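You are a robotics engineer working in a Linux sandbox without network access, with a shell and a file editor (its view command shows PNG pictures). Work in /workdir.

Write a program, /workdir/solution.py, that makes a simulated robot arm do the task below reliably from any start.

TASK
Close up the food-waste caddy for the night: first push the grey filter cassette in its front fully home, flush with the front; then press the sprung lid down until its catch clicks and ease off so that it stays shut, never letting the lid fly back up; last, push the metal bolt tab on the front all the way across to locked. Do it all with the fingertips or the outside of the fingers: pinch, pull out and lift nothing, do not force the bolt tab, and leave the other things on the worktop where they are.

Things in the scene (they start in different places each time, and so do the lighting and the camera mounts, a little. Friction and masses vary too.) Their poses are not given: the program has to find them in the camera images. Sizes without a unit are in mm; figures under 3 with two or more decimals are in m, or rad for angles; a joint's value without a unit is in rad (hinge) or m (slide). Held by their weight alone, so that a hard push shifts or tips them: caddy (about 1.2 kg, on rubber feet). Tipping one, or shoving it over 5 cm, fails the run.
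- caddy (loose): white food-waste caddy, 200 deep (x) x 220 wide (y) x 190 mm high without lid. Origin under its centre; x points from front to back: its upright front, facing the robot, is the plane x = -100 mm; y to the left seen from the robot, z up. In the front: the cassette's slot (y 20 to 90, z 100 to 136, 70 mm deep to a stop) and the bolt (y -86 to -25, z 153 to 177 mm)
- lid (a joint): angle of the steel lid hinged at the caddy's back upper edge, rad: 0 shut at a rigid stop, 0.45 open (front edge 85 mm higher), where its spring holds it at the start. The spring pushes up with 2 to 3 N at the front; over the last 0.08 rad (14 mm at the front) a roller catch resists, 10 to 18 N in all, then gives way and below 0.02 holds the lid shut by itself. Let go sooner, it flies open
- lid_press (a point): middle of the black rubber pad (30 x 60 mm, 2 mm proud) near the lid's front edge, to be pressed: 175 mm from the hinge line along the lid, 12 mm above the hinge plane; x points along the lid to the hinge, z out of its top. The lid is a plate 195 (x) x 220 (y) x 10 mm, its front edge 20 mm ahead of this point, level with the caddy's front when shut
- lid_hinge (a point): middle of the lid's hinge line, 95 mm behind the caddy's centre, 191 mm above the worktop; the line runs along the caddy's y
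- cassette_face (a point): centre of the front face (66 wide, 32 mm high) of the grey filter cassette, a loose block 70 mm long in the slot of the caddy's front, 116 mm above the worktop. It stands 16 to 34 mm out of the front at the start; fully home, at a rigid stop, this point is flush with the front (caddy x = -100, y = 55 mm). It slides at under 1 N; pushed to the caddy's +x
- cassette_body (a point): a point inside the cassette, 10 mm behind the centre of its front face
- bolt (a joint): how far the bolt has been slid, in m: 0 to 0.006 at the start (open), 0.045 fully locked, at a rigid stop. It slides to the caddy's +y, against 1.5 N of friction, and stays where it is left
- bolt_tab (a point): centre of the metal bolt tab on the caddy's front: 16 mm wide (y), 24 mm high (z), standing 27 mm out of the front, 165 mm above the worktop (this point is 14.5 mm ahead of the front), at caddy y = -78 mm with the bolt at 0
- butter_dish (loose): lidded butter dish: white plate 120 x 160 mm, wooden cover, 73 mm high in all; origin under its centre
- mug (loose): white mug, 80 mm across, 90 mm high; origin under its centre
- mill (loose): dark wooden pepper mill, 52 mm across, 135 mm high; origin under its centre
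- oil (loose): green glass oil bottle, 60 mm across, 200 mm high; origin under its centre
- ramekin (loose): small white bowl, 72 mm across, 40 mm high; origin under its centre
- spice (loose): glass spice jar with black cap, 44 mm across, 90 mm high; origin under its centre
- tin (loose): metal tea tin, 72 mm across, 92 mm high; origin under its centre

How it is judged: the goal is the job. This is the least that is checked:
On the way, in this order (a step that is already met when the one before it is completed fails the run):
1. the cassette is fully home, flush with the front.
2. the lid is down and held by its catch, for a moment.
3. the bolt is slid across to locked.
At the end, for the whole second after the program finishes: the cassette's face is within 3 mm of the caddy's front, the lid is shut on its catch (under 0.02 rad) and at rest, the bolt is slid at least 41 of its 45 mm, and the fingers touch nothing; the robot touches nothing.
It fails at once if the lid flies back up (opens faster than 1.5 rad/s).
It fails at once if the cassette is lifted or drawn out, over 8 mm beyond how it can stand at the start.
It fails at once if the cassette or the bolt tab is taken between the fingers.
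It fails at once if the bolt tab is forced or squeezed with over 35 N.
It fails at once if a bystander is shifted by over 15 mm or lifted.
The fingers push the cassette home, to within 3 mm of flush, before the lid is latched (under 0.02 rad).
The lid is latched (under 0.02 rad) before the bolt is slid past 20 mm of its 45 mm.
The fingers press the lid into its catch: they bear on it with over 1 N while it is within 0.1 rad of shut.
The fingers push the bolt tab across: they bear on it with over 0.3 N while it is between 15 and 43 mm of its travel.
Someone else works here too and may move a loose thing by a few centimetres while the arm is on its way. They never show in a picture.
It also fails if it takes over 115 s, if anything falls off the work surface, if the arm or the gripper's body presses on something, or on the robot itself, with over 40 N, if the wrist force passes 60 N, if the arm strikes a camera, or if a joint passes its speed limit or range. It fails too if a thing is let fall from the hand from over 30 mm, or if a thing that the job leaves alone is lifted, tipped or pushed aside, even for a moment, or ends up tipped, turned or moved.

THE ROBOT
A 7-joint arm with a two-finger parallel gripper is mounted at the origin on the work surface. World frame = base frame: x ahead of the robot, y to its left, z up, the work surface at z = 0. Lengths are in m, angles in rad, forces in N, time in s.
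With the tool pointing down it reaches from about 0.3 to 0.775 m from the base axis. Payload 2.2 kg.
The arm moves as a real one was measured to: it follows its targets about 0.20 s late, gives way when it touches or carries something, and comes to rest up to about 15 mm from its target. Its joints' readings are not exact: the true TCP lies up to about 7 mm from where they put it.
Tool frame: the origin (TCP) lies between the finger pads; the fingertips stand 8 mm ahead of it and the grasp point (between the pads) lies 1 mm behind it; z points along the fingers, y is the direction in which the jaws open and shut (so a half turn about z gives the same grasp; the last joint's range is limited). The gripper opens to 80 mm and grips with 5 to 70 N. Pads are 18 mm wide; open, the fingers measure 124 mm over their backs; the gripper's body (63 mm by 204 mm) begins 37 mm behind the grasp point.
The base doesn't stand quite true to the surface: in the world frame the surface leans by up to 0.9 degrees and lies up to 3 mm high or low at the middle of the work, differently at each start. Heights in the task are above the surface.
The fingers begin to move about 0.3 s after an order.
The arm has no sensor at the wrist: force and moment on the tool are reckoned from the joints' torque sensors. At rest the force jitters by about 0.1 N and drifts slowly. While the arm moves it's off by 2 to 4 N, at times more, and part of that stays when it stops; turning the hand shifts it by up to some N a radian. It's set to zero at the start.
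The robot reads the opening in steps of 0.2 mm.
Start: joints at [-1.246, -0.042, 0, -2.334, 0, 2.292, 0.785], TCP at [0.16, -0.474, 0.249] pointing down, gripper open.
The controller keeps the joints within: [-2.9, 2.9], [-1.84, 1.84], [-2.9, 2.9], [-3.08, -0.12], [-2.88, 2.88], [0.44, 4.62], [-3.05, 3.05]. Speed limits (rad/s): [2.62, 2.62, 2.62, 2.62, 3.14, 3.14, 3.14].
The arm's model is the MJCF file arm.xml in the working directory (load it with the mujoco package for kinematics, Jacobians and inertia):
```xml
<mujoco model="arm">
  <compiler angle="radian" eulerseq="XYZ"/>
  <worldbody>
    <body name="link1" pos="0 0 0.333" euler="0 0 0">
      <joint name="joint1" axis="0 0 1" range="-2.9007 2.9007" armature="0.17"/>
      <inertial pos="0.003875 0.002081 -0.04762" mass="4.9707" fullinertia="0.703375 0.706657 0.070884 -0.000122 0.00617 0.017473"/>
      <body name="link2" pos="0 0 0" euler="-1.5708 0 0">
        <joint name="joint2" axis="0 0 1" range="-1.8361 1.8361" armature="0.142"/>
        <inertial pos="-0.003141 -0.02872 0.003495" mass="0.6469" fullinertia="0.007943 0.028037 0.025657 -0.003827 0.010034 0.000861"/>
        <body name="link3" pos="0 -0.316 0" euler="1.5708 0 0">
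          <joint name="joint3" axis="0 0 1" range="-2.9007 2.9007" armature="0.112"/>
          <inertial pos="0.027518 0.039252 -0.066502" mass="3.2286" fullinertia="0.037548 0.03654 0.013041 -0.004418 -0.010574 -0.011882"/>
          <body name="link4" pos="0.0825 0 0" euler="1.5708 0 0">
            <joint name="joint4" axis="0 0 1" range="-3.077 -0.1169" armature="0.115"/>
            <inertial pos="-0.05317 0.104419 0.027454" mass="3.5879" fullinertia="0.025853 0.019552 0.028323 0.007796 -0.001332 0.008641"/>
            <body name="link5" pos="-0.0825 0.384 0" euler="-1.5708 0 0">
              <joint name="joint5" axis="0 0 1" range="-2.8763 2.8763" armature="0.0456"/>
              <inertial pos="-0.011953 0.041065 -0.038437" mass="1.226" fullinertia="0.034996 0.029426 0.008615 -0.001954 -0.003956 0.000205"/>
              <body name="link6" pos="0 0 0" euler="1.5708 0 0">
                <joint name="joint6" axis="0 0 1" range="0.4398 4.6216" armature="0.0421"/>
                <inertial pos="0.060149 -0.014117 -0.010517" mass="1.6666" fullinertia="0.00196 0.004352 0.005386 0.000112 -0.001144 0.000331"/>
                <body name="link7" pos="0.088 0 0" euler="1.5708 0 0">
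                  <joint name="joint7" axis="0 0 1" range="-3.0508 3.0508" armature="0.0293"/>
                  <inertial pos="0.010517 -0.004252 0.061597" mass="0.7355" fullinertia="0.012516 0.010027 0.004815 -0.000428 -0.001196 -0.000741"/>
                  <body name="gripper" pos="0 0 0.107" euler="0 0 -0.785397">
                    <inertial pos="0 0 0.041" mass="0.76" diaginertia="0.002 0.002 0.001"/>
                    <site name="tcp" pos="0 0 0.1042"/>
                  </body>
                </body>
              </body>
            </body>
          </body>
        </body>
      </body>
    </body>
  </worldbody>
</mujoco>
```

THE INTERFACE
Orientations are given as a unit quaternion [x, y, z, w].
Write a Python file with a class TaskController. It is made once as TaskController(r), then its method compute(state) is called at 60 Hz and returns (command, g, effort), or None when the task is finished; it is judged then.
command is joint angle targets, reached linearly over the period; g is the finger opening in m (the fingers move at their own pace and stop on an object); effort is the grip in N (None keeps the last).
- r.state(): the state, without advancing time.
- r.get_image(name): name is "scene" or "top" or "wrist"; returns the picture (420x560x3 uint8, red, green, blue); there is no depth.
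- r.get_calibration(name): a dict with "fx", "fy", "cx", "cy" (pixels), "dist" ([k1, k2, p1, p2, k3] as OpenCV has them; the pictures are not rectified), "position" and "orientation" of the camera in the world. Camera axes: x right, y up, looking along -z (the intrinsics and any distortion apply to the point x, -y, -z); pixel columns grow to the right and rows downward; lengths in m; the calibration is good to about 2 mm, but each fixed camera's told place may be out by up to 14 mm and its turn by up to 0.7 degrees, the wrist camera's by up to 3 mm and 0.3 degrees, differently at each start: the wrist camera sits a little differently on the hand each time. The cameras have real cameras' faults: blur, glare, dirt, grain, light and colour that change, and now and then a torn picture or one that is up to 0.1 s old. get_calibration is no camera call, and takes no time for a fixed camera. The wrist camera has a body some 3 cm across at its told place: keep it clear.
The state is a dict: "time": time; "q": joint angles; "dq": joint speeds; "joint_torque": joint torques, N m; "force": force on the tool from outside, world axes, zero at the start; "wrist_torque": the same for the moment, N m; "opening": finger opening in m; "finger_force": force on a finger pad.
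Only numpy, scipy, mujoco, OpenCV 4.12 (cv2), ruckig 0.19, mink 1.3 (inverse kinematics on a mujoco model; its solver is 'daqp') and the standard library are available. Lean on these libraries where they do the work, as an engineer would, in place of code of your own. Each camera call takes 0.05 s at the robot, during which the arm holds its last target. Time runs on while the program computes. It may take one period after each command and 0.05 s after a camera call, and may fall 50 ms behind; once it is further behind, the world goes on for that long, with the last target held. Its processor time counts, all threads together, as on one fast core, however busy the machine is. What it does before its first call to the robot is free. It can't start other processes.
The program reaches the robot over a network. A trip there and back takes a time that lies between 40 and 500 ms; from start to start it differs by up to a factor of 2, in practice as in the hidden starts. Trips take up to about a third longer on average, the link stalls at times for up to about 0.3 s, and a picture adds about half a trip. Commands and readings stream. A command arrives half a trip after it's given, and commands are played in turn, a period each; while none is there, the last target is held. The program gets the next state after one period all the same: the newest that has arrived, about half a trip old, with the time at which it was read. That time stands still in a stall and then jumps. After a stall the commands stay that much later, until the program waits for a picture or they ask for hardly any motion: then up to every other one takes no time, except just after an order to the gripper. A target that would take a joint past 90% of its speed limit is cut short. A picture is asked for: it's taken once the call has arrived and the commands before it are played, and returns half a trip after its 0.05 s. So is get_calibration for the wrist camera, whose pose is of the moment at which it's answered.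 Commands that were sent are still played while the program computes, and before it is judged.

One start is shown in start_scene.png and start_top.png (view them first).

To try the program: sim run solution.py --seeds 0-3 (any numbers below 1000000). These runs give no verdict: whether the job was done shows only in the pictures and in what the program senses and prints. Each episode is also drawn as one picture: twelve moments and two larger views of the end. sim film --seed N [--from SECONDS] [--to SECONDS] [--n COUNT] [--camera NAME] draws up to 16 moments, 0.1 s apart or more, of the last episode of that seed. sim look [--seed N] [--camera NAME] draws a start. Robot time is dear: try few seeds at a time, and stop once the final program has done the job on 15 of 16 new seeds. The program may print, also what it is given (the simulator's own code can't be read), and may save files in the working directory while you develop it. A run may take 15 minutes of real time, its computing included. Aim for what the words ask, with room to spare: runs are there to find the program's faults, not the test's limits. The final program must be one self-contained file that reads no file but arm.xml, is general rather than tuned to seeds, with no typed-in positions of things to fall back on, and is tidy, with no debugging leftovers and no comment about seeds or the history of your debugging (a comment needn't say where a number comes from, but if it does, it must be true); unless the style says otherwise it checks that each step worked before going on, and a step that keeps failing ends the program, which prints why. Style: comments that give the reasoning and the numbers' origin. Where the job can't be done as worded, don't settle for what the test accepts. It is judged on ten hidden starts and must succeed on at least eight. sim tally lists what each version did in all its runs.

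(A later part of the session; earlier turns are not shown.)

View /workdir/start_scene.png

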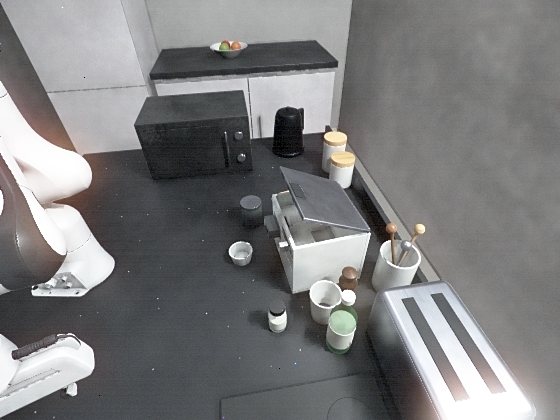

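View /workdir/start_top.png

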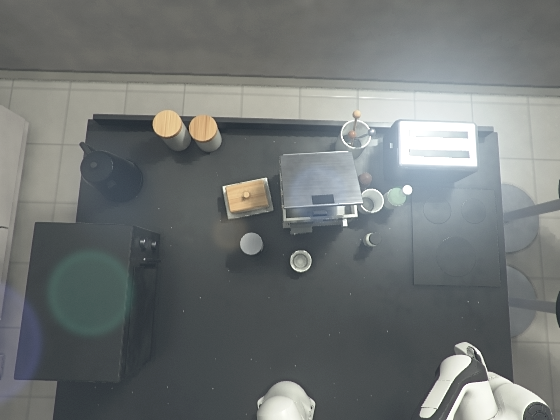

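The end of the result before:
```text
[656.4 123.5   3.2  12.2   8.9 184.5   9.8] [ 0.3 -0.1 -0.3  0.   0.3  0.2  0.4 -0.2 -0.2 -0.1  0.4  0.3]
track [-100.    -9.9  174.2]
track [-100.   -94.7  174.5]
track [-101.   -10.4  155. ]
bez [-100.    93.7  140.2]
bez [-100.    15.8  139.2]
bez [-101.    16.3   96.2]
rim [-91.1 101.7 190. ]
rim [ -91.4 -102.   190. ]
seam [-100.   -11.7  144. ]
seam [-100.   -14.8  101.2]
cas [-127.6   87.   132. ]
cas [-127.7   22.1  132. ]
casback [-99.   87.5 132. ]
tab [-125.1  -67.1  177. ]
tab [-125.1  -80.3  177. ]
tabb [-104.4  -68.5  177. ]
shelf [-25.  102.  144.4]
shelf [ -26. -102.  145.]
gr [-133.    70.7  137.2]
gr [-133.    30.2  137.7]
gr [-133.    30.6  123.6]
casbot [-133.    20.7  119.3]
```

```bash
cd /workdir; cat > dev/vision.py <<'E'
from dataclasses import dataclass, field, replace

import cv2
import mink
import mujoco
import numpy as np
import ruckig
from scipy.optimize import least_squares
from scipy.spatial.transform import Rotation

X, Y, Z = np.eye(3)

# ---------------------------------------------------------------------------
# The caddy, in its own frame (m, rad). From the task's description:
FRONT, HALF_WIDTH, HEIGHT = -0.100, 0.110, 0.190
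HINGE = np.array([0.095, 0.0, 0.191])
LID_OPEN, LID_LATCHED, LID_LENGTH, LID_THICK = 0.45, 0.02, 0.195, 0.010
PAD_ALONG, PAD_TOP = 0.175, 0.012
CASSETTE_Y, CASSETTE_Z = (0.022, 0.088), (0.100, 0.132)
TAB_Y, TAB_Z, TAB_OUT = (-0.086, -0.070), (0.153, 0.177), 0.027
BOLT_TRAVEL = 0.045
# Not in the description, so measured in wrist pictures:
WALL = 0.008                                          # thickness at the rim
SKIRT = 0.003                                         # lower edge of the front
TRACK_Y, TRACK_Z = (-0.095, -0.010), (0.155, 0.175)   # dark plate behind the tab
BEZEL_Y, BEZEL_Z = (0.016, 0.094), (0.096, 0.140)     # dark frame round the slot
SLAT_Y, SLAT_Z, SLAT_HALF = (0.033, 0.077), (0.109, 0.116, 0.123), 0.0015  # cassette's grille


@dataclass(frozen=True)
class Caddy:
    """The caddy's pose in the world and the state of its three moving parts."""
    p: np.ndarray = field(default_factory=lambda: np.zeros(3))
    R: np.ndarray = field(default_factory=lambda: np.eye(3))
    lid: float = LID_OPEN
    cassette: float = 0.025   # how far it stands out; middle of the stated range
    bolt: float = 0.003       # likewise

    def world(self, points):
        return self.p + np.asarray(points) @ self.R.T

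    def local(self, points):
        return (np.asarray(points) - self.p) @ self.R


def about(axis, angle):
    return Rotation.from_rotvec(axis * angle).as_matrix()


def lid_point(angle, along, y, above):
    """A point of the lid, given by its distance from the hinge and above the hinge plane."""
    return HINGE + about(Y, angle) @ [-along, y, above]


# ---------------------------------------------------------------------------
# Edge model. An edge is (start, end, dark): `dark` points to the side that is
# darker in any light, and is zero where that depends on light or background.
EITHER = np.zeros(3)


def outline(corners, dark_inside):
    corners = np.array(corners)
    sides = zip(corners, np.roll(corners, -1, axis=0))
    return [(a, b, corners.mean(0) - (a + b) / 2 if dark_inside else EITHER) for a, b in sides]


def panel(x, ys, zs, dark_inside):
    """The outline of a rectangle parallel to the front."""
    return outline([(x, ys[i], zs[j]) for i, j in ((0, 0), (1, 0), (1, 1), (0, 1))], dark_inside)


def block(out, ys, zs):
    """The edges of a block that stands out of the front."""
    return panel(FRONT - out, ys, zs, False) + [
        ((FRONT - out, y, z), (FRONT, y, z), EITHER) for y in ys for z in zs if out > 0.005]


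def body_edges(caddy):
    w, inner = HALF_WIDTH, HALF_WIDTH - WALL
    edges = panel(FRONT, TRACK_Y, TRACK_Z, True) + panel(FRONT, BEZEL_Y, BEZEL_Z, True)
    edges.append(((FRONT, -w, SKIRT), (FRONT, w, SKIRT), -Z))
    edges += [((FRONT, s * w, SKIRT), (FRONT, s * w, HEIGHT), s * Y) for s in (-1, 1)]
    if caddy.lid > LID_OPEN / 2:   # the rim shows only under an open lid
        edges.append(((FRONT + WALL, -inner, HEIGHT), (FRONT + WALL, inner, HEIGHT), X))
        for s in (-1, 1):
            edges.append(((FRONT, s * w, HEIGHT), (0, s * w, HEIGHT), s * Y))
            edges.append(((FRONT + WALL, s * inner, HEIGHT), (0, s * inner, HEIGHT), -s * Y))
    return edges


def lid_edges(caddy):
    def rectangle(along, half, above):
        return [lid_point(caddy.lid, along[i], s * half, above)
                for i, s in ((0, -1), (1, -1), (1, 1), (0, 1))]
    pad = rectangle((PAD_ALONG - 0.015, PAD_ALONG + 0.015), 0.030, PAD_TOP)
    return outline(pad, True) + outline(rectangle((0, LID_LENGTH), HALF_WIDTH, LID_THICK), False)


def cassette_edges(caddy):
    edges = block(caddy.cassette, CASSETTE_Y, CASSETTE_Z)
    for z in SLAT_Z:
        edges += panel(FRONT - caddy.cassette, SLAT_Y, (z - SLAT_HALF, z + SLAT_HALF), True)[::2]
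    return edges


def tab_edges(caddy):
    return block(TAB_OUT, np.add(TAB_Y, caddy.bolt), TAB_Z)


def hidden(caddy, points, eye):
    """Which points the body, cassette, tab or lid hide from the eye (all in the caddy's frame)."""
    def behind_box(points, eye, low, high):
        # Boxes are shrunk by 1 mm so that they do not hide their own edges.
        ray = eye - points + 1e-12
        t0, t1 = (np.add(low, 0.001) - points) / ray, (np.subtract(high, 0.001) - points) / ray
        return np.maximum(np.minimum(t0, t1).max(1), 0) < np.minimum(np.maximum(t0, t1).min(1), 1)
    boxes = [((FRONT, -HALF_WIDTH, 0), (-FRONT, HALF_WIDTH, HEIGHT)),
             ((FRONT - caddy.cassette, CASSETTE_Y[0], CASSETTE_Z[0]), (0, CASSETTE_Y[1], CASSETTE_Z[1])),
             ((FRONT - TAB_OUT, TAB_Y[0] + caddy.bolt, TAB_Z[0]), (0, TAB_Y[1] + caddy.bolt, TAB_Z[1]))]
    turn = about(Y, caddy.lid)
    by_lid = behind_box((points - HINGE) @ turn, (eye - HINGE) @ turn,
                        (-LID_LENGTH, -HALF_WIDTH, 0), (0, HALF_WIDTH, LID_THICK))
    return by_lid | np.any([behind_box(points, eye, *box) for box in boxes], axis=0)


# ---------------------------------------------------------------------------
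class View:
    """One picture, with the pose of the camera that took it."""
    BINS = 24   # gradient directions, 15 degrees apart

    def __init__(self, image, calibration, position, rotation, shows_fingers):
        self.calibration, self.p, self.R = calibration, position, rotation
        self.shows_fingers = shows_fingers
        # The median removes hot pixels, the blur most of the grain.
        grey = cv2.medianBlur(cv2.cvtColor(image, cv2.COLOR_RGB2GRAY), 3).astype(np.float32)
        self.grey = cv2.GaussianBlur(grey, (0, 0), 0.8)

    def project(self, points):
        """World points to pixels (OpenCV's lens model, vectorised for the searches)."""
        c = self.calibration
        seen = (points - self.p) @ self.R
        depth = np.maximum(-seen[..., 2], 1e-3)
        x, y = seen[..., 0] / depth, -seen[..., 1] / depth
        k1, k2, p1, p2, k3 = c["dist"]
        r2 = np.minimum(x * x + y * y, 1.5)   # the polynomial folds back outside the picture
        radial = 1 + r2 * (k1 + r2 * (k2 + r2 * k3))
        return np.stack([c["fx"] * (x * radial + 2 * p1 * x * y + p2 * (r2 + 2 * x * x)) + c["cx"],
                         c["fy"] * (y * radial + p1 * (r2 + 2 * y * y) + 2 * p2 * x * y) + c["cy"]], -1)

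    def usable(self, uv):
        """Inside the picture and clear of the shut fingers, a wedge at the wrist picture's foot."""
        u, v = uv[..., 0], uv[..., 1]
        inside = (u > 3) & (v > 3) & (u < self.grey.shape[1] - 4) & (v < self.grey.shape[0] - 4)
        return inside & ~(self.shows_fingers & (v > 305) & (np.abs(u - 220) < 55 + 0.7 * (v - 305)))

    def samples(self, caddy, edges, spacing, visible_only=True):
        """Points along the edges (caddy frame), their pixel normals, and whether polarity is known.

        Where it is known, the normal points from dark to bright."""
        rows = []
        for a, b, dark in edges:
            a, b = np.array(a, float), np.array(b, float)
            length = np.linalg.norm(b - a)
            # Short edges fix the position along the long ones, so they get at least four points.
            n = max(4, int(length / spacing))
            points = np.linspace(a, b, 2 * n + 1)[1::2]
            rows.append(np.hstack([points, np.tile(np.r_[(b - a) / length, dark], (n, 1))]))
        points, along, dark = np.hsplit(np.vstack(rows), 3)
        uv = self.project(caddy.world(points))
        tangent = self.project(caddy.world(points + 0.001 * along)) - uv
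        normal = tangent[:, ::-1] * [1, -1] / (np.linalg.norm(tangent, axis=1, keepdims=True) + 1e-9)
        to_dark = self.project(caddy.world(points + 0.001 * dark)) - uv
        normal[np.sum(normal * to_dark, 1) > 0] *= -1
        keep = ~hidden(caddy, points, caddy.local(self.p))
        if visible_only:
            keep &= self.usable(uv)
        return points[keep], normal[keep], dark.any(1)[keep]

    def edge_maps(self, shrink):
        """How much each pixel looks like an edge (0 to 1), by direction: signed maps, then unsigned.

        Contrast saturates, so that a faint edge in shadow counts about as much as a bright one."""
        grey = cv2.resize(self.grey, None, fx=1 / shrink, fy=1 / shrink, interpolation=cv2.INTER_AREA)
        grey = np.log(grey + 25)
        gx, gy = (cv2.Sobel(grey, -1, *d, scale=1 / 8) for d in ((1, 0), (0, 1)))
        size = np.hypot(gx, gy) + 1e-9
        strength = size / (size + 0.02)
        angles = np.arange(self.BINS, dtype=np.float32) * np.float32(2 * np.pi / self.BINS)
        signed = np.array([cv2.GaussianBlur(
            cv2.pow(np.maximum((gx * np.cos(a) + gy * np.sin(a)) / size, 0), 6) * strength, (0, 0), 0.8)
            for a in angles])
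        return np.concatenate([signed, np.maximum(signed, np.roll(signed, self.BINS // 2, axis=0))])

    def support(self, maps, uv, normal, signed):
        """Edge evidence at each pixel in uv (..., n, 2) for the given normals; none outside."""
        bins = np.round(np.arctan2(normal[:, 1], normal[:, 0]) * self.BINS / (2 * np.pi)).astype(int)
        scale = maps.shape[2] / self.grey.shape[1]
        u = np.clip(((uv[..., 0] + 0.5) * scale).astype(int), 0, maps.shape[2] - 1)
        v = np.clip(((uv[..., 1] + 0.5) * scale).astype(int), 0, maps.shape[1] - 1)
        return maps[bins % self.BINS + self.BINS * ~signed, v, u] * self.usable(uv)

    def nearest_edges(self, uv, normal, signed, reach):
        """For each point, the offset (pixels) along its normal to the best edge, and its slope."""
        steps = np.arange(-reach - 1, reach + 1.1, 0.5)
        tangent = normal[:, ::-1] * [1, -1]
        profile = 0
        for side in (-2, 0, 2):
            grid = ((uv + side * tangent)[:, None] + steps[:, None] * normal[:, None]).astype(np.float32)
            profile = profile + cv2.remap(self.grey, grid, None, cv2.INTER_LINEAR,
                                          borderMode=cv2.BORDER_REPLICATE) / 3
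        slope = (profile[:, 4:] - profile[:, :-4]) / 2
        slope = np.where(signed[:, None], slope, np.abs(slope))
        steps = steps[2:-2]
        peak = np.zeros(slope.shape, bool)
        peak[:, 1:-1] = (slope[:, 1:-1] >= slope[:, :-2]) & (slope[:, 1:-1] > slope[:, 2:])
        slope = np.maximum(slope, 0) * peak
        best = np.argmax(np.sqrt(slope) * np.exp(-0.5 * (steps / (0.7 * reach)) ** 2), axis=1)
        return steps[best], slope[np.arange(len(best)), best]


def search_pose(view, caddy, edges, offsets, turns, shrink, spacing):
    """Try every horizontal offset and turn of the caddy; return the pose with the most edge evidence."""
    maps = view.edge_maps(shrink)
    best, best_score = caddy, -1.0
    for turn in turns:
        turned = replace(caddy, R=about(Z, turn) @ caddy.R)
        points, normal, signed = view.samples(turned, edges, spacing, visible_only=False)
        uv = view.project(turned.world(points) + offsets[:, None])
        score = view.support(maps, uv, normal, signed).mean(1)
        if score.max() > best_score:
            best, best_score = replace(turned, p=caddy.p + offsets[score.argmax()]), score.max()
    return best


def refine_pose(view, caddy, edges, reaches):
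    """Fit all six pose freedoms to the edges. Returns the pose and the share of points that agree."""
    start = caddy

    def moved(x):
        return replace(start, p=start.p + x[:3], R=Rotation.from_rotvec(x[3:]).as_matrix() @ start.R)

    x = np.zeros(6)
    for reach in reaches:
        points, normal, signed = view.samples(moved(x), edges, 0.005)
        if len(points) < 30:
            return start, 0.0
        uv = view.project(moved(x).world(points))
        offset, slope = view.nearest_edges(uv, normal, signed, reach)
        target, weight = uv + offset[:, None] * normal, slope / (slope + 3)

        def residuals(x):
            c = moved(x)
            miss = np.sum((view.project(c.world(points)) - target) * normal, 1)
            miss = np.sign(miss) * reach / 4 * np.sqrt(np.log1p((miss * 4 / reach) ** 2))   # Cauchy loss
            # The caddy stands on the worktop: level within the stated 0.9 degrees, and at z = 0
            # within the worktop's 3 mm and the arm's 7 mm. Edge errors are correlated along each
            # edge, so a point is trusted to 2 pixels only.
            return np.r_[weight * miss / 2, c.R[:2, 2] / 0.008, c.p[2] / 0.005, x[:2] / 0.05, x[5] / 0.1]

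        x = least_squares(residuals, x, x_scale=[0.01] * 3 + [0.05] * 3, method="lm", max_nfev=70).x
    points, normal, signed = view.samples(moved(x), edges, 0.005)
    offset, slope = view.nearest_edges(view.project(moved(x).world(points)), normal, signed, 4)
    return moved(x), float(np.mean((np.abs(offset) <= 2) & (slope > 1.5)))


def measure_part(view, caddy, name, edges_of, values):
    """Find the value of one moving part that explains the picture best. Returns it and its evidence."""
    maps, scores = view.edge_maps(1), []
    for value in values:
        trial = replace(caddy, **{name: value})
        points, normal, signed = view.samples(trial, edges_of(trial), 0.004)
        evidence = view.support(maps, view.project(trial.world(points)), normal, signed)
        scores.append(evidence.sum() / max(len(evidence), 20))
    return float(values[np.argmax(scores)]), float(np.max(scores))


def grid(xs, ys, zs=(0,)):
    return np.stack(np.meshgrid(xs, ys, zs), -1).reshape(-1, 3)


def find_from_above(view):
    """Search all that the arm can work on in the top picture, with the front facing the robot."""
    centre = Caddy(p=np.array([0.62, 0.0, 0.0]))
    edges = body_edges(centre)[8:] + lid_edges(centre)
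    offsets = grid(np.arange(-0.24, 0.24, 0.006), np.arange(-0.36, 0.36, 0.006))
    return search_pose(view, centre, edges, offsets, np.radians(np.arange(-36, 37, 4)), 1, 0.035)


def find_near(view, caddy, edges):
    """Search 7 cm and 12 degrees about the last pose, which covers a caddy that was moved, then refine."""
    span = np.arange(-0.07, 0.0701, 0.0035)
    found = search_pose(view, caddy, edges, grid(span, span), np.radians(np.arange(-12, 13, 3)), 5, 0.015)
    return refine_pose(view, found, edges, (16, 10, 6, 4))
E
cat > dev/tv.py <<'E'
import sys,pickle,glob,time;sys.path.insert(0,'dev')
from vision import *
np.set_printoptions(precision=1,suppress=True,linewidth=170)
def mk(im,c,f=True): return View(im,c,np.array(c['position']),Rotation.from_quat(c['orientation']).as_matrix(),f)
def draw(im,v,c,edges):
    o=cv2.resize(im[...,::-1],None,fx=2,fy=2,interpolation=cv2.INTER_CUBIC)
    P,n,s=v.samples(c,edges,.003)
    for u in v.project(c.world(P)): cv2.circle(o,tuple(np.round((u*2+.5)*8).astype(int)),10,(0,0,255),-1,cv2.LINE_AA,3)
    return o
def desc(c): return f"{c.p*1e3} {np.degrees(Rotation.from_matrix(c.R).as_rotvec())}"
if __name__=='__main__':
  fits=[]
  for k,f in enumerate(sorted(glob.glob('dev/p1_0*.pkl'))):
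    top,pics,log=pickle.load(open(f,'rb'));t=time.time()
    c0=find_from_above(mk(top[0],top[1],False));print(desc(c0),time.time()-t);out=[]
    for tag,im,c,q in pics[1:]:
        t=time.time();v=mk(im,c);E=body_edges(c0)+lid_edges(c0)
        cc,s=find_near(v,c0,E);t1=time.time()
        a=measure_part(v,cc,'cassette',cassette_edges,np.arange(-.002,.044,.0005));b=measure_part(v,cc,'bolt',tab_edges,np.arange(-.002,.05,.0005));l=measure_part(v,cc,'lid',lid_edges,np.arange(0,.5,.005))
        print(tag,desc(cc),round(s,2),np.array(a)*[1e3,100],np.array(b)*[1e3,100],np.array(l)*100,round(t1-t,2),round(time.time()-t1,2))
        cc=replace(cc,cassette=a[0],bolt=b[0]);out.append(draw(im,v,cc,E+cassette_edges(cc)+tab_edges(cc)));fits.append((tag,im,c,cc))
    cv2.imwrite(f'/tmp/o{k}.png',np.vstack([np.hstack([out[0],out[3]]),np.hstack([out[4],out[7]])]))
  pickle.dump(fits,open('/tmp/fits.pkl','wb'))
E
python dev/tv.py
```

View /tmp/o0.png

```text
[650. 132.   0.] [0. 0. 8.] 1.645639181137085
v1 [661.3 124.3   7. ] [ 0.2 -0.6 10.6] 0.86 [28.  45.8] [ 6.5 26.6] [45.  62.3] 0.44 0.93
v2 [657.7 123.1   3.6] [ 0.4  0.1 10.4] 0.93 [28.5 46.1] [ 5.5 30. ] [ 0.  26.4] 0.28 0.77
cas [660.  125.3   6.4] [ 0.9 -0.7 10.5] 0.85 [29.  60.1] [49.5  6. ] [0. 0.] 0.28 0.88
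cas2 [659.7 125.2   6. ] [ 0.9 -0.5 10.5] 0.85 [28.5 57.4] [46.5  5.7] [0.  7.6] 0.32 0.74
v2b [657.8 123.7   4. ] [ 0.6  0.1 10.4] 0.92 [28.5 47. ] [ 5.5 30.6] [ 8.  19.3] 0.28 0.9
bolt [657.1 121.5   6.7] [ 0.4 -0.4 10.5] 0.9 [28.  55.7] [ 0.5 29.2] [ 0.  31.2] 0.42 0.74
v1b [645.8 119.1  -3.9] [0.3 1.5 9.7] 0.98 [27.5 45.8] [ 3.5 30.6] [45. 72.] 0.32 0.86
lid [651.3 116.7  -1.9] [-0.2  0.6 10.3] 0.97 [28.5 53.6] [ 4.  32.4] [45.  70.6] 0.24 0.84
[674. -60.   0.] [  0.   0. -12.] 1.409902572631836
v1 [665.2 -55.5   8.4] [  0.8  -0.  -10.7] 0.77 [18.5 44.6] [ 5.5 37.2] [45.  46.1] 0.45 0.76
v2 [663.3 -56.7   6.1] [  0.5  -0.4 -10.4] 0.77 [18.5 48.6] [ 5.  33.2] [ 2. 17.] 0.34 0.75
cas [667.4 -55.4   9.8] [  1.3  -1.4 -10.7] 0.77 [19.5 58.8] [33.5  7.8] [0. 0.] 0.4 0.8
cas2 [666.2 -55.4   8.3] [  1.1  -0.6 -10. ] 0.74 [19.5 52.9] [48.5  5.8] [2.  7.2] 0.28 0.78
v2b [665.  -56.8   7.4] [  0.4  -0.9 -10.3] 0.7 [18.  47.5] [ 5.  27.4] [28.  22.9] 0.28 0.77
bolt [666.  -58.1  -2.7] [  1.1  -0.6 -10.6] 0.69 [ 1.5 39.4] [ 7.5 16. ] [14.5 56.9] 0.3 0.7
v1b [667.8 -59.7   9.7] [  0.4  -0.9 -11. ] 0.82 [18.  47.7] [ 2.5 27.7] [45.  66.8] 0.35 0.79
lid [666.4 -64.    7.3] [  0.2  -0.4 -11.8] 0.96 [-2.  0.] [-2.  0.] [45.  66.6] 0.2 0.74
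```

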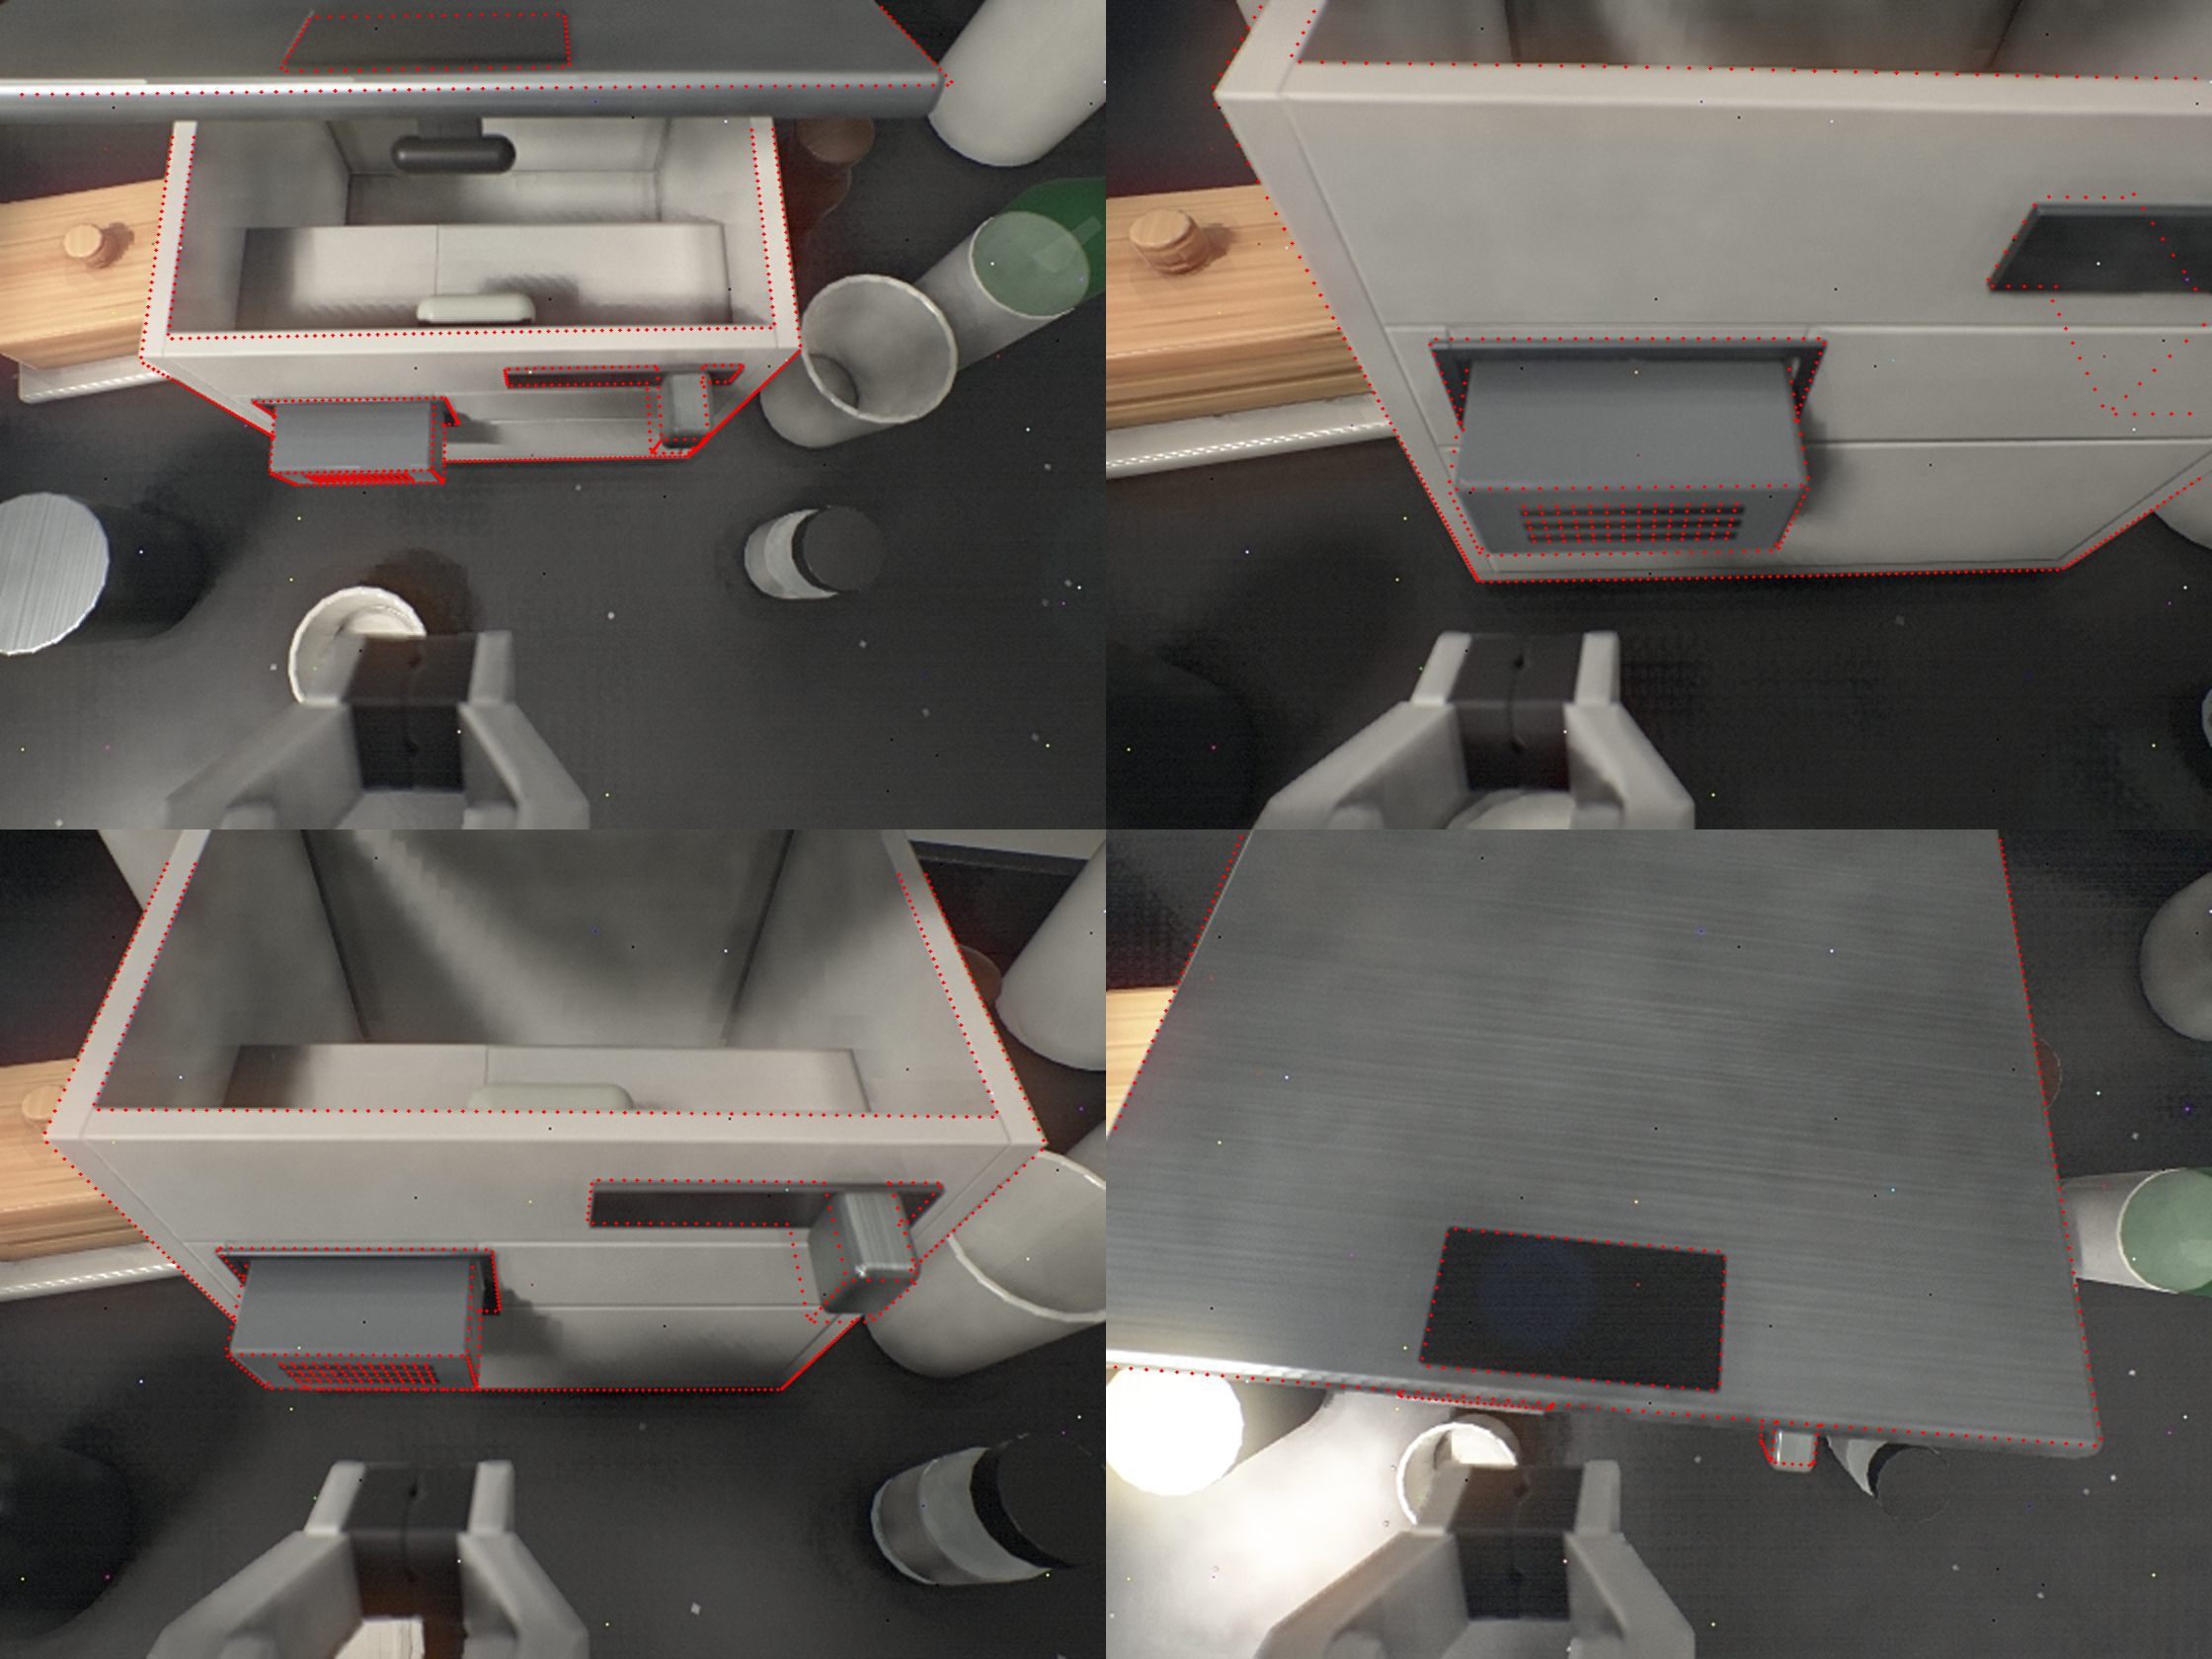

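```bash
cd /workdir; cat > dev/ba.py <<'E'
import sys;sys.path.insert(0,'dev')
import vision as V
from tv import *
fits=[f for f in pickle.load(open('/tmp/fits.pkl','rb')) if f[0] not in('lid',)]
names='wall skirt ty0 ty1 tz0 tz1 by0 by1 bz0 bz1 tproud bproud round'.split()
th=np.array([8,4,-95,-10,155,175,16,94,96,140,2,1,0.3])*1e-3
def E(th):
    wall,sk,ty0,ty1,tz0,tz1,by0,by1,bz0,bz1,tp,bp,rd=th;F=FRONT;w=.11-rd;e=[]
    for y0,y1,z0,z1,p in((ty0,ty1,tz0,tz1,tp),(by0,by1,bz0,bz1,bp)):
        e+=[((F,y0,z1),(F,y1,z1),-Z),((F-p,y0,z0),(F-p,y1,z0),Z),((F-p/2,y0,z0),(F-p/2,y0,z1),Y),((F-p/2,y1,z0),(F-p/2,y1,z1),-Y)]
    e.append(((F,-w,sk),(F,w,sk),-Z));e+=[((F,s*w,sk),(F,s*w,.19),s*Y) for s in(-1,1)]
    i=.11-wall;e.append(((F+wall,-i,.19),(F+wall,i,.19),X))
    for s in(-1,1): e+=[((F,s*w,.19),(0,s*w,.19),s*Y),((F+wall,s*i,.19),(0,s*i,.19),-s*Y)]
    return np.array(e,float)
views=[mk(f[1],f[2]) for f in fits];cs=[f[3] for f in fits]
T=(np.arange(14)+.5)/14
pts=lambda th:(lambda e:(e[:,None,0]+T[None,:,None]*(e[:,None,1]-e[:,None,0])).reshape(-1,3))(E(th))
for it in range(4):
    P=pts(th);e=E(th);al=np.repeat(e[:,1]-e[:,0],14,0);dk=np.repeat(e[:,2],14,0);cor=[]
    for v,c in zip(views,cs):
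        uv=v.project(c.world(P));t=v.project(c.world(P+.01*al))-uv;n=t[:,::-1]*[1,-1]/(1e-9+np.linalg.norm(t,axis=1)[:,None])
        n[np.sum(n*(v.project(c.world(P+.001*dk))-uv),1)>0]*=-1
        k=v.usable(uv)&~hidden(c,P,c.local(v.p));o,s=v.nearest_edges(uv[k],n[k],np.ones(k.sum(),bool),6)
        cor.append((k,uv[k]+o[:,None]*n[k],n[k],s/(s+3)))
    def mv(c,x): return replace(c,p=c.p+x[:3],R=Rotation.from_rotvec(x[3:]).as_matrix()@c.R)
    def f(x):
        P=pts(x[:13]);r=[(x[10:13]-[.002,.001,.0003])/.001]
        for j,(v,c,(k,tg,n,w)) in enumerate(zip(views,cs,cor)):
            c=mv(c,x[13+6*j:19+6*j]);r+=[w*np.sum((v.project(c.world(P[k]))-tg)*n,1),c.R[:2,2]/.01]
        return np.concatenate(r)
    s=least_squares(f,np.r_[th,np.zeros(6*len(cs))],loss='soft_l1',f_scale=.7,x_scale=.001,max_nfev=15);th=s.x[:13];cs=[mv(c,s.x[13+6*j:19+6*j]) for j,c in enumerate(cs)]
    print({n:round(float(t)*1e3,1) for n,t in zip(names,th)},np.median(abs(s.fun)))
for f,c in zip(fits,cs): print(f[0],desc(c))
E
python dev/ba.py
```

```text
{'wall': 8.7, 'skirt': 8.0, 'ty0': -96.1, 'ty1': -10.0, 'tz0': 155.1, 'tz1': 174.2, 'by0': 15.5, 'by1': 93.9, 'bz0': 96.9, 'bz1': 139.8, 'tproud': 1.4, 'bproud': 1.4, 'round': 0.2} 0.2542633101552561
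{'wall': 8.6, 'skirt': 7.8, 'ty0': -96.7, 'ty1': -10.1, 'tz0': 154.5, 'tz1': 173.8, 'by0': 15.4, 'by1': 94.1, 'bz0': 96.6, 'bz1': 139.4, 'tproud': 1.1, 'bproud': 1.2, 'round': 0.1} 0.270860662389688
{'wall': 8.7, 'skirt': 8.0, 'ty0': -96.6, 'ty1': -10.1, 'tz0': 154.6, 'tz1': 173.9, 'by0': 15.4, 'by1': 94.0, 'bz0': 96.2, 'bz1': 138.9, 'tproud': 1.1, 'bproud': 1.0, 'round': 0.2} 0.3239934963435376
{'wall': 8.6, 'skirt': 7.7, 'ty0': -96.8, 'ty1': -10.1, 'tz0': 154.5, 'tz1': 173.7, 'by0': 15.5, 'by1': 94.1, 'bz0': 96.2, 'bz1': 138.0, 'tproud': 1.2, 'bproud': 1.1, 'round': 0.1} 0.3031996798164344
v1 [659.8 124.    7.5] [ 0.2  0.  10.4]
v2 [656.7 123.5   3.7] [ 0.5  0.3 10.7]
cas [658.6 125.5   4.6] [ 1.   0.1 10.6]
cas2 [658.6 125.3   4.6] [ 0.9  0.1 10.7]
v2b [656.7 124.    4.1] [ 0.7  0.3 10.8]
bolt [655.9 121.6   6.3] [ 0.6  0.1 10.6]
v1b [644.8 120.1  -2.5] [0.8 1.6 9.6]
v1 [666.  -55.1   9.7] [  1.   -0.6 -10.8]
v2 [662.9 -55.1   6.3] [  1.2  -0.2 -10.5]
cas [666.4 -54.6   7.8] [  1.5  -0.7 -10.4]
cas2 [666.3 -54.7   7.5] [  1.4  -0.7 -10.4]
v2b [664.4 -55.    7.2] [  1.3  -0.4 -10.3]
bolt [664.9 -57.3   0.6] [  1.2  -0.6 -10.3]
v1b [667.3 -59.3  11.1] [  0.6  -0.7 -11.2]
```

```bash
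cd /workdir; python - <<'E'
s=open('dev/vision.py').read()
s=s.replace('''WALL = 0.008                                          # thickness at the rim
SKIRT = 0.003                                         # lower edge of the front
TRACK_Y, TRACK_Z = (-0.095, -0.010), (0.155, 0.175)   # dark plate behind the tab
BEZEL_Y, BEZEL_Z = (0.016, 0.094), (0.096, 0.140)     # dark frame round the slot
''','''WALL = 0.0085                                         # thickness at the rim
SKIRT = 0.008                                         # height of the front's lower edge
PLATES = FRONT - 0.0006                               # mid-plane of the next two
TRACK_Y, TRACK_Z = (-0.097, -0.010), (0.1535, 0.175)  # dark plate behind the tab
BEZEL_Y, BEZEL_Z = (0.0155, 0.094), (0.095, 0.140)    # dark frame round the slot
TAB_INSET = 0.001                                     # rounding draws the tab's outline in
''')
s=s.replace("panel(FRONT, TRACK_Y, TRACK_Z, True) + panel(FRONT, BEZEL_Y","panel(PLATES, TRACK_Y, TRACK_Z, True) + panel(PLATES, BEZEL_Y")
s=s.replace('''    return block(TAB_OUT, np.add(TAB_Y, caddy.bolt), TAB_Z)''','''    inset = np.array([TAB_INSET, -TAB_INSET])
    return block(TAB_OUT - TAB_INSET, TAB_Y + inset + caddy.bolt, TAB_Z + inset)''')
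s=s.replace("Boxes are shrunk by 1 mm","Boxes are shrunk by 1.2 mm").replace("np.add(low, 0.001)","np.add(low, 0.0012)").replace("np.subtract(high, 0.001)","np.subtract(high, 0.0012)")
open('dev/vision.py','w').write(s)
E
python dev/tv.py
cat > dev/motion.py <<'E'


# ---------------------------------------------------------------------------
PERIOD = 1 / 60
# The fingers stay shut, so nothing can get between them. The hand is always
# pitched forward, so that one known edge of the 18 mm wide fingertips, 8 mm
# beyond the TCP, does the touching (tool frame; +x is the camera's side).
TOE = np.array([0.009, 0.0, 0.008])     # leads when pushing on the front
HEEL = np.array([-0.009, 0.0, 0.008])   # lowest when pressing on the lid
TIP_HALF_WIDTH = 0.015                  # shut fingers, measured in wrist pictures
FRONT_PITCH = np.radians(55)
LID_PITCH = np.radians(8)
SURVEY_PITCH = np.radians(30)


class Failure(Exception):
    pass


class Kinematics:
    def __init__(self):
        model = mujoco.MjModel.from_xml_path("arm.xml")
        self.config = mink.Configuration(model)
        self.limits = [mink.ConfigurationLimit(model, min_distance_from_limits=0.05)]
        self.hand = mink.FrameTask("tcp", "site", position_cost=100, orientation_cost=10)
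        self.posture = mink.PostureTask(model, [0, 0, 0.2, 0, 0.1, 0, 0])
        self.posture.set_target(np.zeros(7))

    def forward(self, q):
        self.config.update(q)
        pose = self.config.get_transform_frame_to_world("tcp", "site")
        return pose.translation(), pose.rotation().as_matrix()

    def inverse(self, p, R, seed, steps, swing_cost=10):
        self.config.update(seed)
        self.hand.set_orientation_cost([swing_cost, 10, 10])
        self.hand.set_target(mink.SE3.from_rotation_and_translation(mink.SO3.from_matrix(R), p))
        for _ in range(steps):
            step = mink.solve_ik(self.config, [self.hand, self.posture], 1.0, "daqp",
                                 damping=0.1, limits=self.limits)
            self.config.integrate_inplace(step, min(1.0, 0.2 / (np.abs(step).max() + 1e-9)))
        return self.config.q

    def solve(self, p, R, pitch):
        seed = np.array([np.arctan2(p[1], p[0]), 0.3, 0, -2.4, 0, 2.7 + pitch * 1.4, np.pi / 4])
        q = self.inverse(p, R, seed, 60, swing_cost=0.1 if pitch == SURVEY_PITCH else 10)
        if np.linalg.norm(self.forward(q)[0] - p) > 0.003:
            raise Failure("the caddy is out of the arm's reach")
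        return q


def hand_rotation(caddy, pitch):
    return caddy.R @ about(Y, -pitch) @ np.diag([1.0, -1.0, -1.0])


def profile(start, goal, speed, acceleration):
    """Jerk-limited samples, a period apart, on the straight line from start to goal."""
    n = len(start)
    request, path = ruckig.InputParameter(n), ruckig.Trajectory(n)
    request.current_position, request.target_position = list(start), list(goal)
    request.max_velocity, request.max_acceleration = [speed] * n, [acceleration] * n
    request.max_jerk = [5 * acceleration] * n
    request.synchronization = ruckig.Synchronization.Phase
    ruckig.Ruckig(n).calculate(request, path)
    for t in np.arange(PERIOD, path.duration + PERIOD, PERIOD):
        yield np.array(path.at_time(min(t, path.duration))[0])


class TaskController:
    def __init__(self, r):
        self.kin = Kinematics()
        self.r = r
        self.state = r.state()
        self.target = np.array(self.state["q"])
        self.job = self.run()

    def compute(self, state):
        self.state = state
        try:
            next(self.job)
        except StopIteration:
            return None
        return self.target.copy(), 0.0, 20.0

    def say(self, text):
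        print(f"{self.state['time']:5.1f} s  {text}")

    def tip(self, q=None):
        p, R = self.kin.forward(self.state["q"] if q is None else q)
        return self.caddy.local(p + R @ self.edge)

    def force(self):
        return self.state["force"] @ self.caddy.R

    def aim(self, point):
        self.target = self.kin.inverse(self.caddy.world(point) - self.hand @ self.edge, self.hand, self.target, 2)

    def travel(self, point, pitch, edge):
        self.hand, self.edge = hand_rotation(self.caddy, pitch), edge
        goal = self.kin.solve(self.caddy.world(point) - self.hand @ edge, self.hand, pitch)
        for self.target in profile(self.target, goal, 0.9, 1.8):
            yield

    def glide(self, point, speed):
        for p in profile(self.tip(self.target), point, speed, 0.2):
            self.aim(p)
            yield

    def hold(self, seconds):
        for _ in range(round(seconds / PERIOD)):
            yield

    def settle(self):
        yield from self.hold(0.6)
        self.r.get_calibration("wrist")
        self.state = self.r.state()

    def picture(self):
        image = self.r.get_image("wrist")
        self.state = self.r.state()
        p, R = self.kin.forward(self.state["q"])
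        return View(image, self.wrist, p + R @ self.mount_p, R @ self.mount_R, True)

    def look(self):
        yield from self.hold(0.7)
        view = self.picture()
        c = self.caddy
        self.caddy, share = find_near(view, c, body_edges(c) + lid_edges(c))
        c = self.caddy
        self.say(f"{np.round(c.p*1e3,1)} {np.round(np.degrees(Rotation.from_matrix(c.R).as_rotvec()),1)} {share:.2f} "
          f"{np.round(measure_part(view,c,'cassette',cassette_edges,np.arange(-.002,.044,.0005)),4)} {np.round(measure_part(view,c,'bolt',tab_edges,np.arange(-.002,.05,.0005)),4)} {np.round(measure_part(view,c,'lid',lid_edges,np.arange(0,.5,.005)),3)}")
        if share < .5: raise Failure("lost")
        return view

    def stroke(self, goal, speed, axis, limit=99):
        """Move the commanded tip along an axis, steering the real tip onto the line through goal."""
        p = self.tip(self.target)
        lateral = np.zeros(3)
        f0 = self.force()
        for s in profile([p @ axis], [goal @ axis], speed, 0.1):
            miss = goal - self.tip()
            lateral += 0.8 * PERIOD * (miss - axis * (miss @ axis))
            self.aim(p + lateral + axis * (s[0] - p @ axis))
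            if (f0 - self.force()) @ axis > limit:
                self.say("force stop")
                return
            yield

    def run(self):
        r = self.r
        self.wrist = r.get_calibration("wrist")
        p, R = self.kin.forward(self.target)
        self.mount_p = (self.wrist["position"] - p) @ R
        self.mount_R = R.T @ Rotation.from_quat(self.wrist["orientation"]).as_matrix()
        c = r.get_calibration("top")
        self.caddy = find_from_above(View(r.get_image("top"), c, np.array(c["position"]), Rotation.from_quat(c["orientation"]).as_matrix(), False))
        survey = [FRONT - 0.07, 0, 0.32]
        yield from self.travel(survey, SURVEY_PITCH, TOE)
        yield from self.look()
        # cassette
        pre = np.array([FRONT - 0.065, 0.056, 0.135])
        yield from self.travel(pre, FRONT_PITCH, TOE)
        yield from self.look()
        self.hand = hand_rotation(self.caddy, FRONT_PITCH)
        yield from self.glide([FRONT - 0.05, 0.056, 0.118], 0.04)
        yield from self.settle()
        self.phase = 'cas'
        yield from self.stroke(np.array([FRONT - 0.008, 0.056, 0.118]), 0.015, X)
        yield from self.settle()
        lag = (self.tip(self.target) - self.tip())[0]
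        yield from self.stroke(np.array([FRONT + lag + 0.007, 0.056, 0.118]), 0.004, X, 6)
        yield from self.settle()
        self.picture()
        self.phase = ''
        yield from self.glide(pre, 0.05)
        yield from self.look()
        self.caddy = replace(self.caddy, cassette=0)
        # lid
        yield from self.travel(survey, SURVEY_PITCH, TOE)
        top = lid_point(LID_OPEN, 0.180, 0, PAD_TOP)
        yield from self.travel(top + 0.045 * Z, LID_PITCH, HEEL)
        yield from self.look()
        self.phase = 'lid'
        yield from self.stroke(top + 0.008 * Z, 0.03, -Z)
        yield from self.settle()
        bias = self.tip(self.target) - self.tip()
        f0 = self.force()
        for a in profile([LID_OPEN + 0.04], [0.09], 0.2, 0.6):
            self.aim(lid_point(a[0], 0.180, 0, PAD_TOP) + bias)
            yield
        yield from self.settle()
        p = self.tip(self.target)
        for s in profile([0], [0.05], 0.008, 0.1):
            self.aim(p - s[0] * Z)
            if (self.force() - f0)[2] > 22: break
            yield
        yield from self.settle()
        self.picture()
        yield from self.glide(lid_point(0, 0.180, 0, PAD_TOP) + 0.045 * Z, 0.03)
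        self.phase = ''
        self.caddy = replace(self.caddy, lid=0)
        yield from self.look()
        # bolt
        yield from self.travel([FRONT - 0.06, -0.03, 0.27], SURVEY_PITCH, TOE)
        pre = np.array([FRONT - 0.06, -0.05, 0.185])
        yield from self.travel(pre, FRONT_PITCH, TOE)
        yield from self.look()
        y0 = TAB_Y[0] - TIP_HALF_WIDTH - 0.012
        yield from self.glide([FRONT - 0.045, y0, 0.168], 0.06)
        yield from self.settle()
        self.phase = 'bolt'
        yield from self.stroke(np.array([FRONT - 0.010, y0, 0.168]), 0.02, X, 6)
        yield from self.settle()
        y1 = TAB_Y[0] - TIP_HALF_WIDTH + BOLT_TRAVEL
        yield from self.stroke(np.array([FRONT - 0.010, y1 - 0.008, 0.168]), 0.015, Y)
        yield from self.settle()
        lag = (self.tip(self.target) - self.tip())[1]
        yield from self.stroke(np.array([FRONT - 0.010, y1 + lag + 0.007, 0.168]), 0.004, Y, 5)
        yield from self.settle()
        self.picture()
        self.phase = ''
        p = self.tip(self.target); p[1] = y1 - 0.014
        yield from self.glide(p, 0.03)
        yield from self.glide([FRONT - 0.05, p[1], 0.17], 0.05)
        yield from self.glide([FRONT - 0.065, -0.01, 0.195], 0.06)
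        self.caddy = replace(self.caddy, bolt=.045)
        yield from self.look()
E
cat > dev/logger.py <<'E'


import pickle, traceback, os
_Base = TaskController
class TaskController(_Base):
    def __init__(self, r):
        self.log=[];self.pics=[];self.phase='';self.caddy=None;self.edge=TOE
        outer=self
        class R:
            def state(s): return r.state()
            def get_calibration(s,n): return r.get_calibration(n)
            def get_image(s,n):
                outer.last=r.get_image(n)
                if n=='top': outer.top=(outer.last,r.get_calibration(n))
                return outer.last
        super().__init__(R())
    def picture(self,*a):
        v=super().picture(*a);self.pics.append((self.state['time'],self.last,v.calibration,v.p,v.R,dict(vars(self.caddy))));return v
    def compute(self,state):
        try: out=super().compute(state)
        except Exception: traceback.print_exc(); out=None
        if self.caddy is not None: self.log.append((state['time'],self.phase,self.tip(self.target),self.tip(),state['force']@self.caddy.R,self.target.copy(),state['q']))
        if out is None:
            n=len([f for f in os.listdir('dev/logs')]);pickle.dump((self.top,self.pics,self.log),open(f'dev/logs/{n:03d}.pkl','wb'));print('log',n)
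        return out
E
mkdir -p dev/logs; cat dev/vision.py dev/motion.py > dev/all.py
cat > dev/clear.py <<'E'
import sys;sys.path.insert(0,'dev')
from all import *
np.set_printoptions(precision=2,suppress=True,linewidth=170)
k=Kinematics();rng=np.random.default_rng(0)
pts=np.array([[x,y,z] for x in(-.009,.009) for y in(-.015,.015) for z in(.008,)]+[[x,y,z] for x in(-.032,.032) for y in np.linspace(-.102,.102,7) for z in(-.038,-.1)]+[[.084+a,.019,-.0845+b] for a,b in((.02,0),(0,.02),(.014,.014))])
def dist(P,lo,hi): return np.linalg.norm(np.maximum(np.maximum(np.array(lo)-P,P-hi),0),axis=1).min()
def cl(c,q):
    p,R=k.forward(q);P=c.local(p+pts@R.T)
    return min(dist(P,(-.1,-.11,0),(.1,.11,.19)),dist(P,(-.1-c.cassette,.022,.1),(0,.088,.132)),dist(P,(-.127,-.086,.153),(0,-.064,.177)),dist((P-HINGE)@about(Y,c.lid),(-.195,-.11,0),(0,.11,.012))),P[:,2].min()
res={}
for i in range(60):
    y=rng.uniform(-.16,.16);x=rng.uniform(.61,.72);c=Caddy(p=np.array([x,y,0]),R=about(Z,y/x+rng.uniform(-.25,.25)),cassette=.034)
    top=lid_point(.45,.18,0,.012);q=np.array([-1.246,-.042,0,-2.334,0,2.292,.785])
    for n,pt,pi,e,lid in [('sv',[-.17,0,.32],SURVEY_PITCH,TOE,.45),('cas',[-.165,.056,.135],FRONT_PITCH,TOE,.45),('sv2',[-.17,0,.32],SURVEY_PITCH,TOE,.45),('lid',top+.045*Z,LID_PITCH,HEEL,.45),('lid0',[-.085,0,.248],LID_PITCH,HEEL,0),('way',[-.16,-.03,.27],SURVEY_PITCH,TOE,0),('bolt',[-.16,-.05,.185],FRONT_PITCH,TOE,0),('b2',[-.145,-.113,.168],FRONT_PITCH,TOE,0)]:
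        c=replace(c,lid=lid);R=hand_rotation(c,pi)
        try: g=k.solve(c.world(pt)-R@e,R,pi)
        except Failure: print('fail',n,x,y);continue
        C=np.array([cl(c,q+t*(g-q)) for t in np.linspace(0,1,25)]).min(0);q=g
        res.setdefault(n,[]).append(np.r_[C*1e3,np.degrees(Rotation.from_matrix(k.forward(g)[1]@R.T).magnitude()),g])
for n,r in res.items(): print(n,np.min(r,0),'\n   ',np.max(r,0))
E
python dev/clear.py
```

```text
[650. 132.   0.] [0. 0. 8.] 2.516223907470703
v1 [661.  124.1   7.2] [ 0.2 -0.6 10.5] 0.91 [28.  47.4] [ 3.5 39.1] [45.  61.3] 0.58 1.37
v2 [656.9 122.9   3.6] [ 0.3  0.3 10.6] 0.96 [28.  45.9] [ 3.5 54.1] [ 0.  23.3] 0.52 1.49
cas [658.6 125.2   4.5] [ 0.9  0.1 10.5] 0.94 [28.5 59.6] [48.5  6.4] [0. 0.] 0.47 1.54
cas2 [658.5 125.1   4.4] [ 0.8  0.1 10.6] 0.93 [28.5 55.9] [47.   4.3] [0.5 6.6] 0.45 1.44
v2b [656.9 123.5   4. ] [ 0.4  0.3 10.7] 0.96 [28.  47.2] [ 3.  53.4] [ 8.  17.8] 0.55 1.38
bolt [656.4 121.5   3.1] [ 0.5  0.5 10.5] 0.95 [28.5 42.1] [ 3.  52.1] [ 7.  31.5] 0.51 1.49
v1b [645.4 118.9  -3.8] [0.2 1.5 9.6] 0.99 [27.5 46.1] [ 3.5 35.7] [45.  71.4] 0.53 1.3
lid [651.3 116.7  -1.9] [-0.2  0.6 10.3] 0.97 [28.  53.1] [ 3.  21.7] [45.  70.6] 0.41 1.35
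[668. -60.   0.] [  0.   0. -12.] 2.2924768924713135
v1 [666.7 -55.2   8.7] [  0.9  -0.8 -10.9] 0.79 [18.5 45.8] [ 3.5 44. ] [44.5 44.7] 0.68 1.41
v2 [662.7 -56.2   6.1] [  0.7  -0.1 -10.6] 0.88 [18.5 50.5] [ 4.  50.9] [ 1.5 20.5] 0.53 1.34
cas [666.2 -54.9   7.6] [  1.4  -0.6 -10.5] 0.81 [19.5 56.8] [32.   7.6] [0. 0.] 0.48 1.28
cas2 [666.1 -54.9   7.5] [  1.3  -0.6 -10.5] 0.87 [19.5 55.9] [46.   7.6] [2.  5.5] 0.44 1.11
v2b [664.2 -56.    7.2] [  0.8  -0.4 -10.6] 0.79 [19.  48.9] [ 3.5 46.7] [27.5 22.1] 0.45 1.33
bolt [662.6 -57.9   7.1] [  1.1  -0.3 -10.6] 0.87 [-1.  24.3] [ 3.5 31.9] [10.5 56. ] 0.62 1.42
v1b [667.6 -59.    9.2] [  0.6  -0.7 -11.2] 0.86 [18.5 47.8] [ 3.  43.3] [44.5 63.9] 0.57 1.54
lid [666.3 -64.    7.3] [  0.2  -0.4 -11.8] 0.95 [-2.  0.] [-2.  0.] [45.  66.6] 0.37 1.43
sv [ 61.63 241.39   0.    -0.28  -0.51  -0.01  -2.79  -0.04   2.81   0.45] 
    [ 99.25 241.39   9.05   0.29  -0.16   0.01  -2.47   0.04   2.87   1.11]
cas [ 22.75 120.25   0.    -0.32   0.49  -0.04  -2.87  -0.37   3.96   0.67] 
    [ 26.36 120.26   0.01   0.67   0.6    0.02  -2.38   0.75   4.31   0.85]
sv2 [ 22.75 120.25   0.    -0.28  -0.51  -0.01  -2.79  -0.04   2.81   0.45] 
    [ 26.36 120.26   9.05   0.29  -0.16   0.01  -2.47   0.04   2.87   1.11]
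lid [ 37.22 309.04   0.    -0.24  -0.01  -0.    -2.1   -0.04   2.11   0.48] 
    [ 39.36 311.     0.     0.26   0.31   0.    -1.66   0.05   2.23   1.08]
lid0 [ 45.   248.     0.    -0.25   0.02  -0.01  -2.27  -0.06   2.32   0.46] 
    [ 45.   248.     0.     0.27   0.32   0.    -1.86   0.06   2.43   1.1 ]
way [ 45.   248.     0.24  -0.33  -0.35  -0.01  -2.81  -0.02   2.97   0.42] 
    [ 45.   248.    11.31   0.23  -0.02   0.01  -2.47   0.03   3.04   1.04]
bolt [ 27.87 170.25   0.    -0.65   0.26  -0.03  -2.9   -0.83   3.89   0.71] 
    [ 30.79 170.26   0.01   0.39   0.45   0.04  -2.43   0.46   4.12   1.  ]
b2 [ 19.21 153.25   0.    -0.77   0.34  -0.02  -2.87  -1.01   3.86   0.76] 
    [ 19.46 153.26   0.02   0.16   0.59   0.05  -2.21   0.21   4.17   1.13]
```

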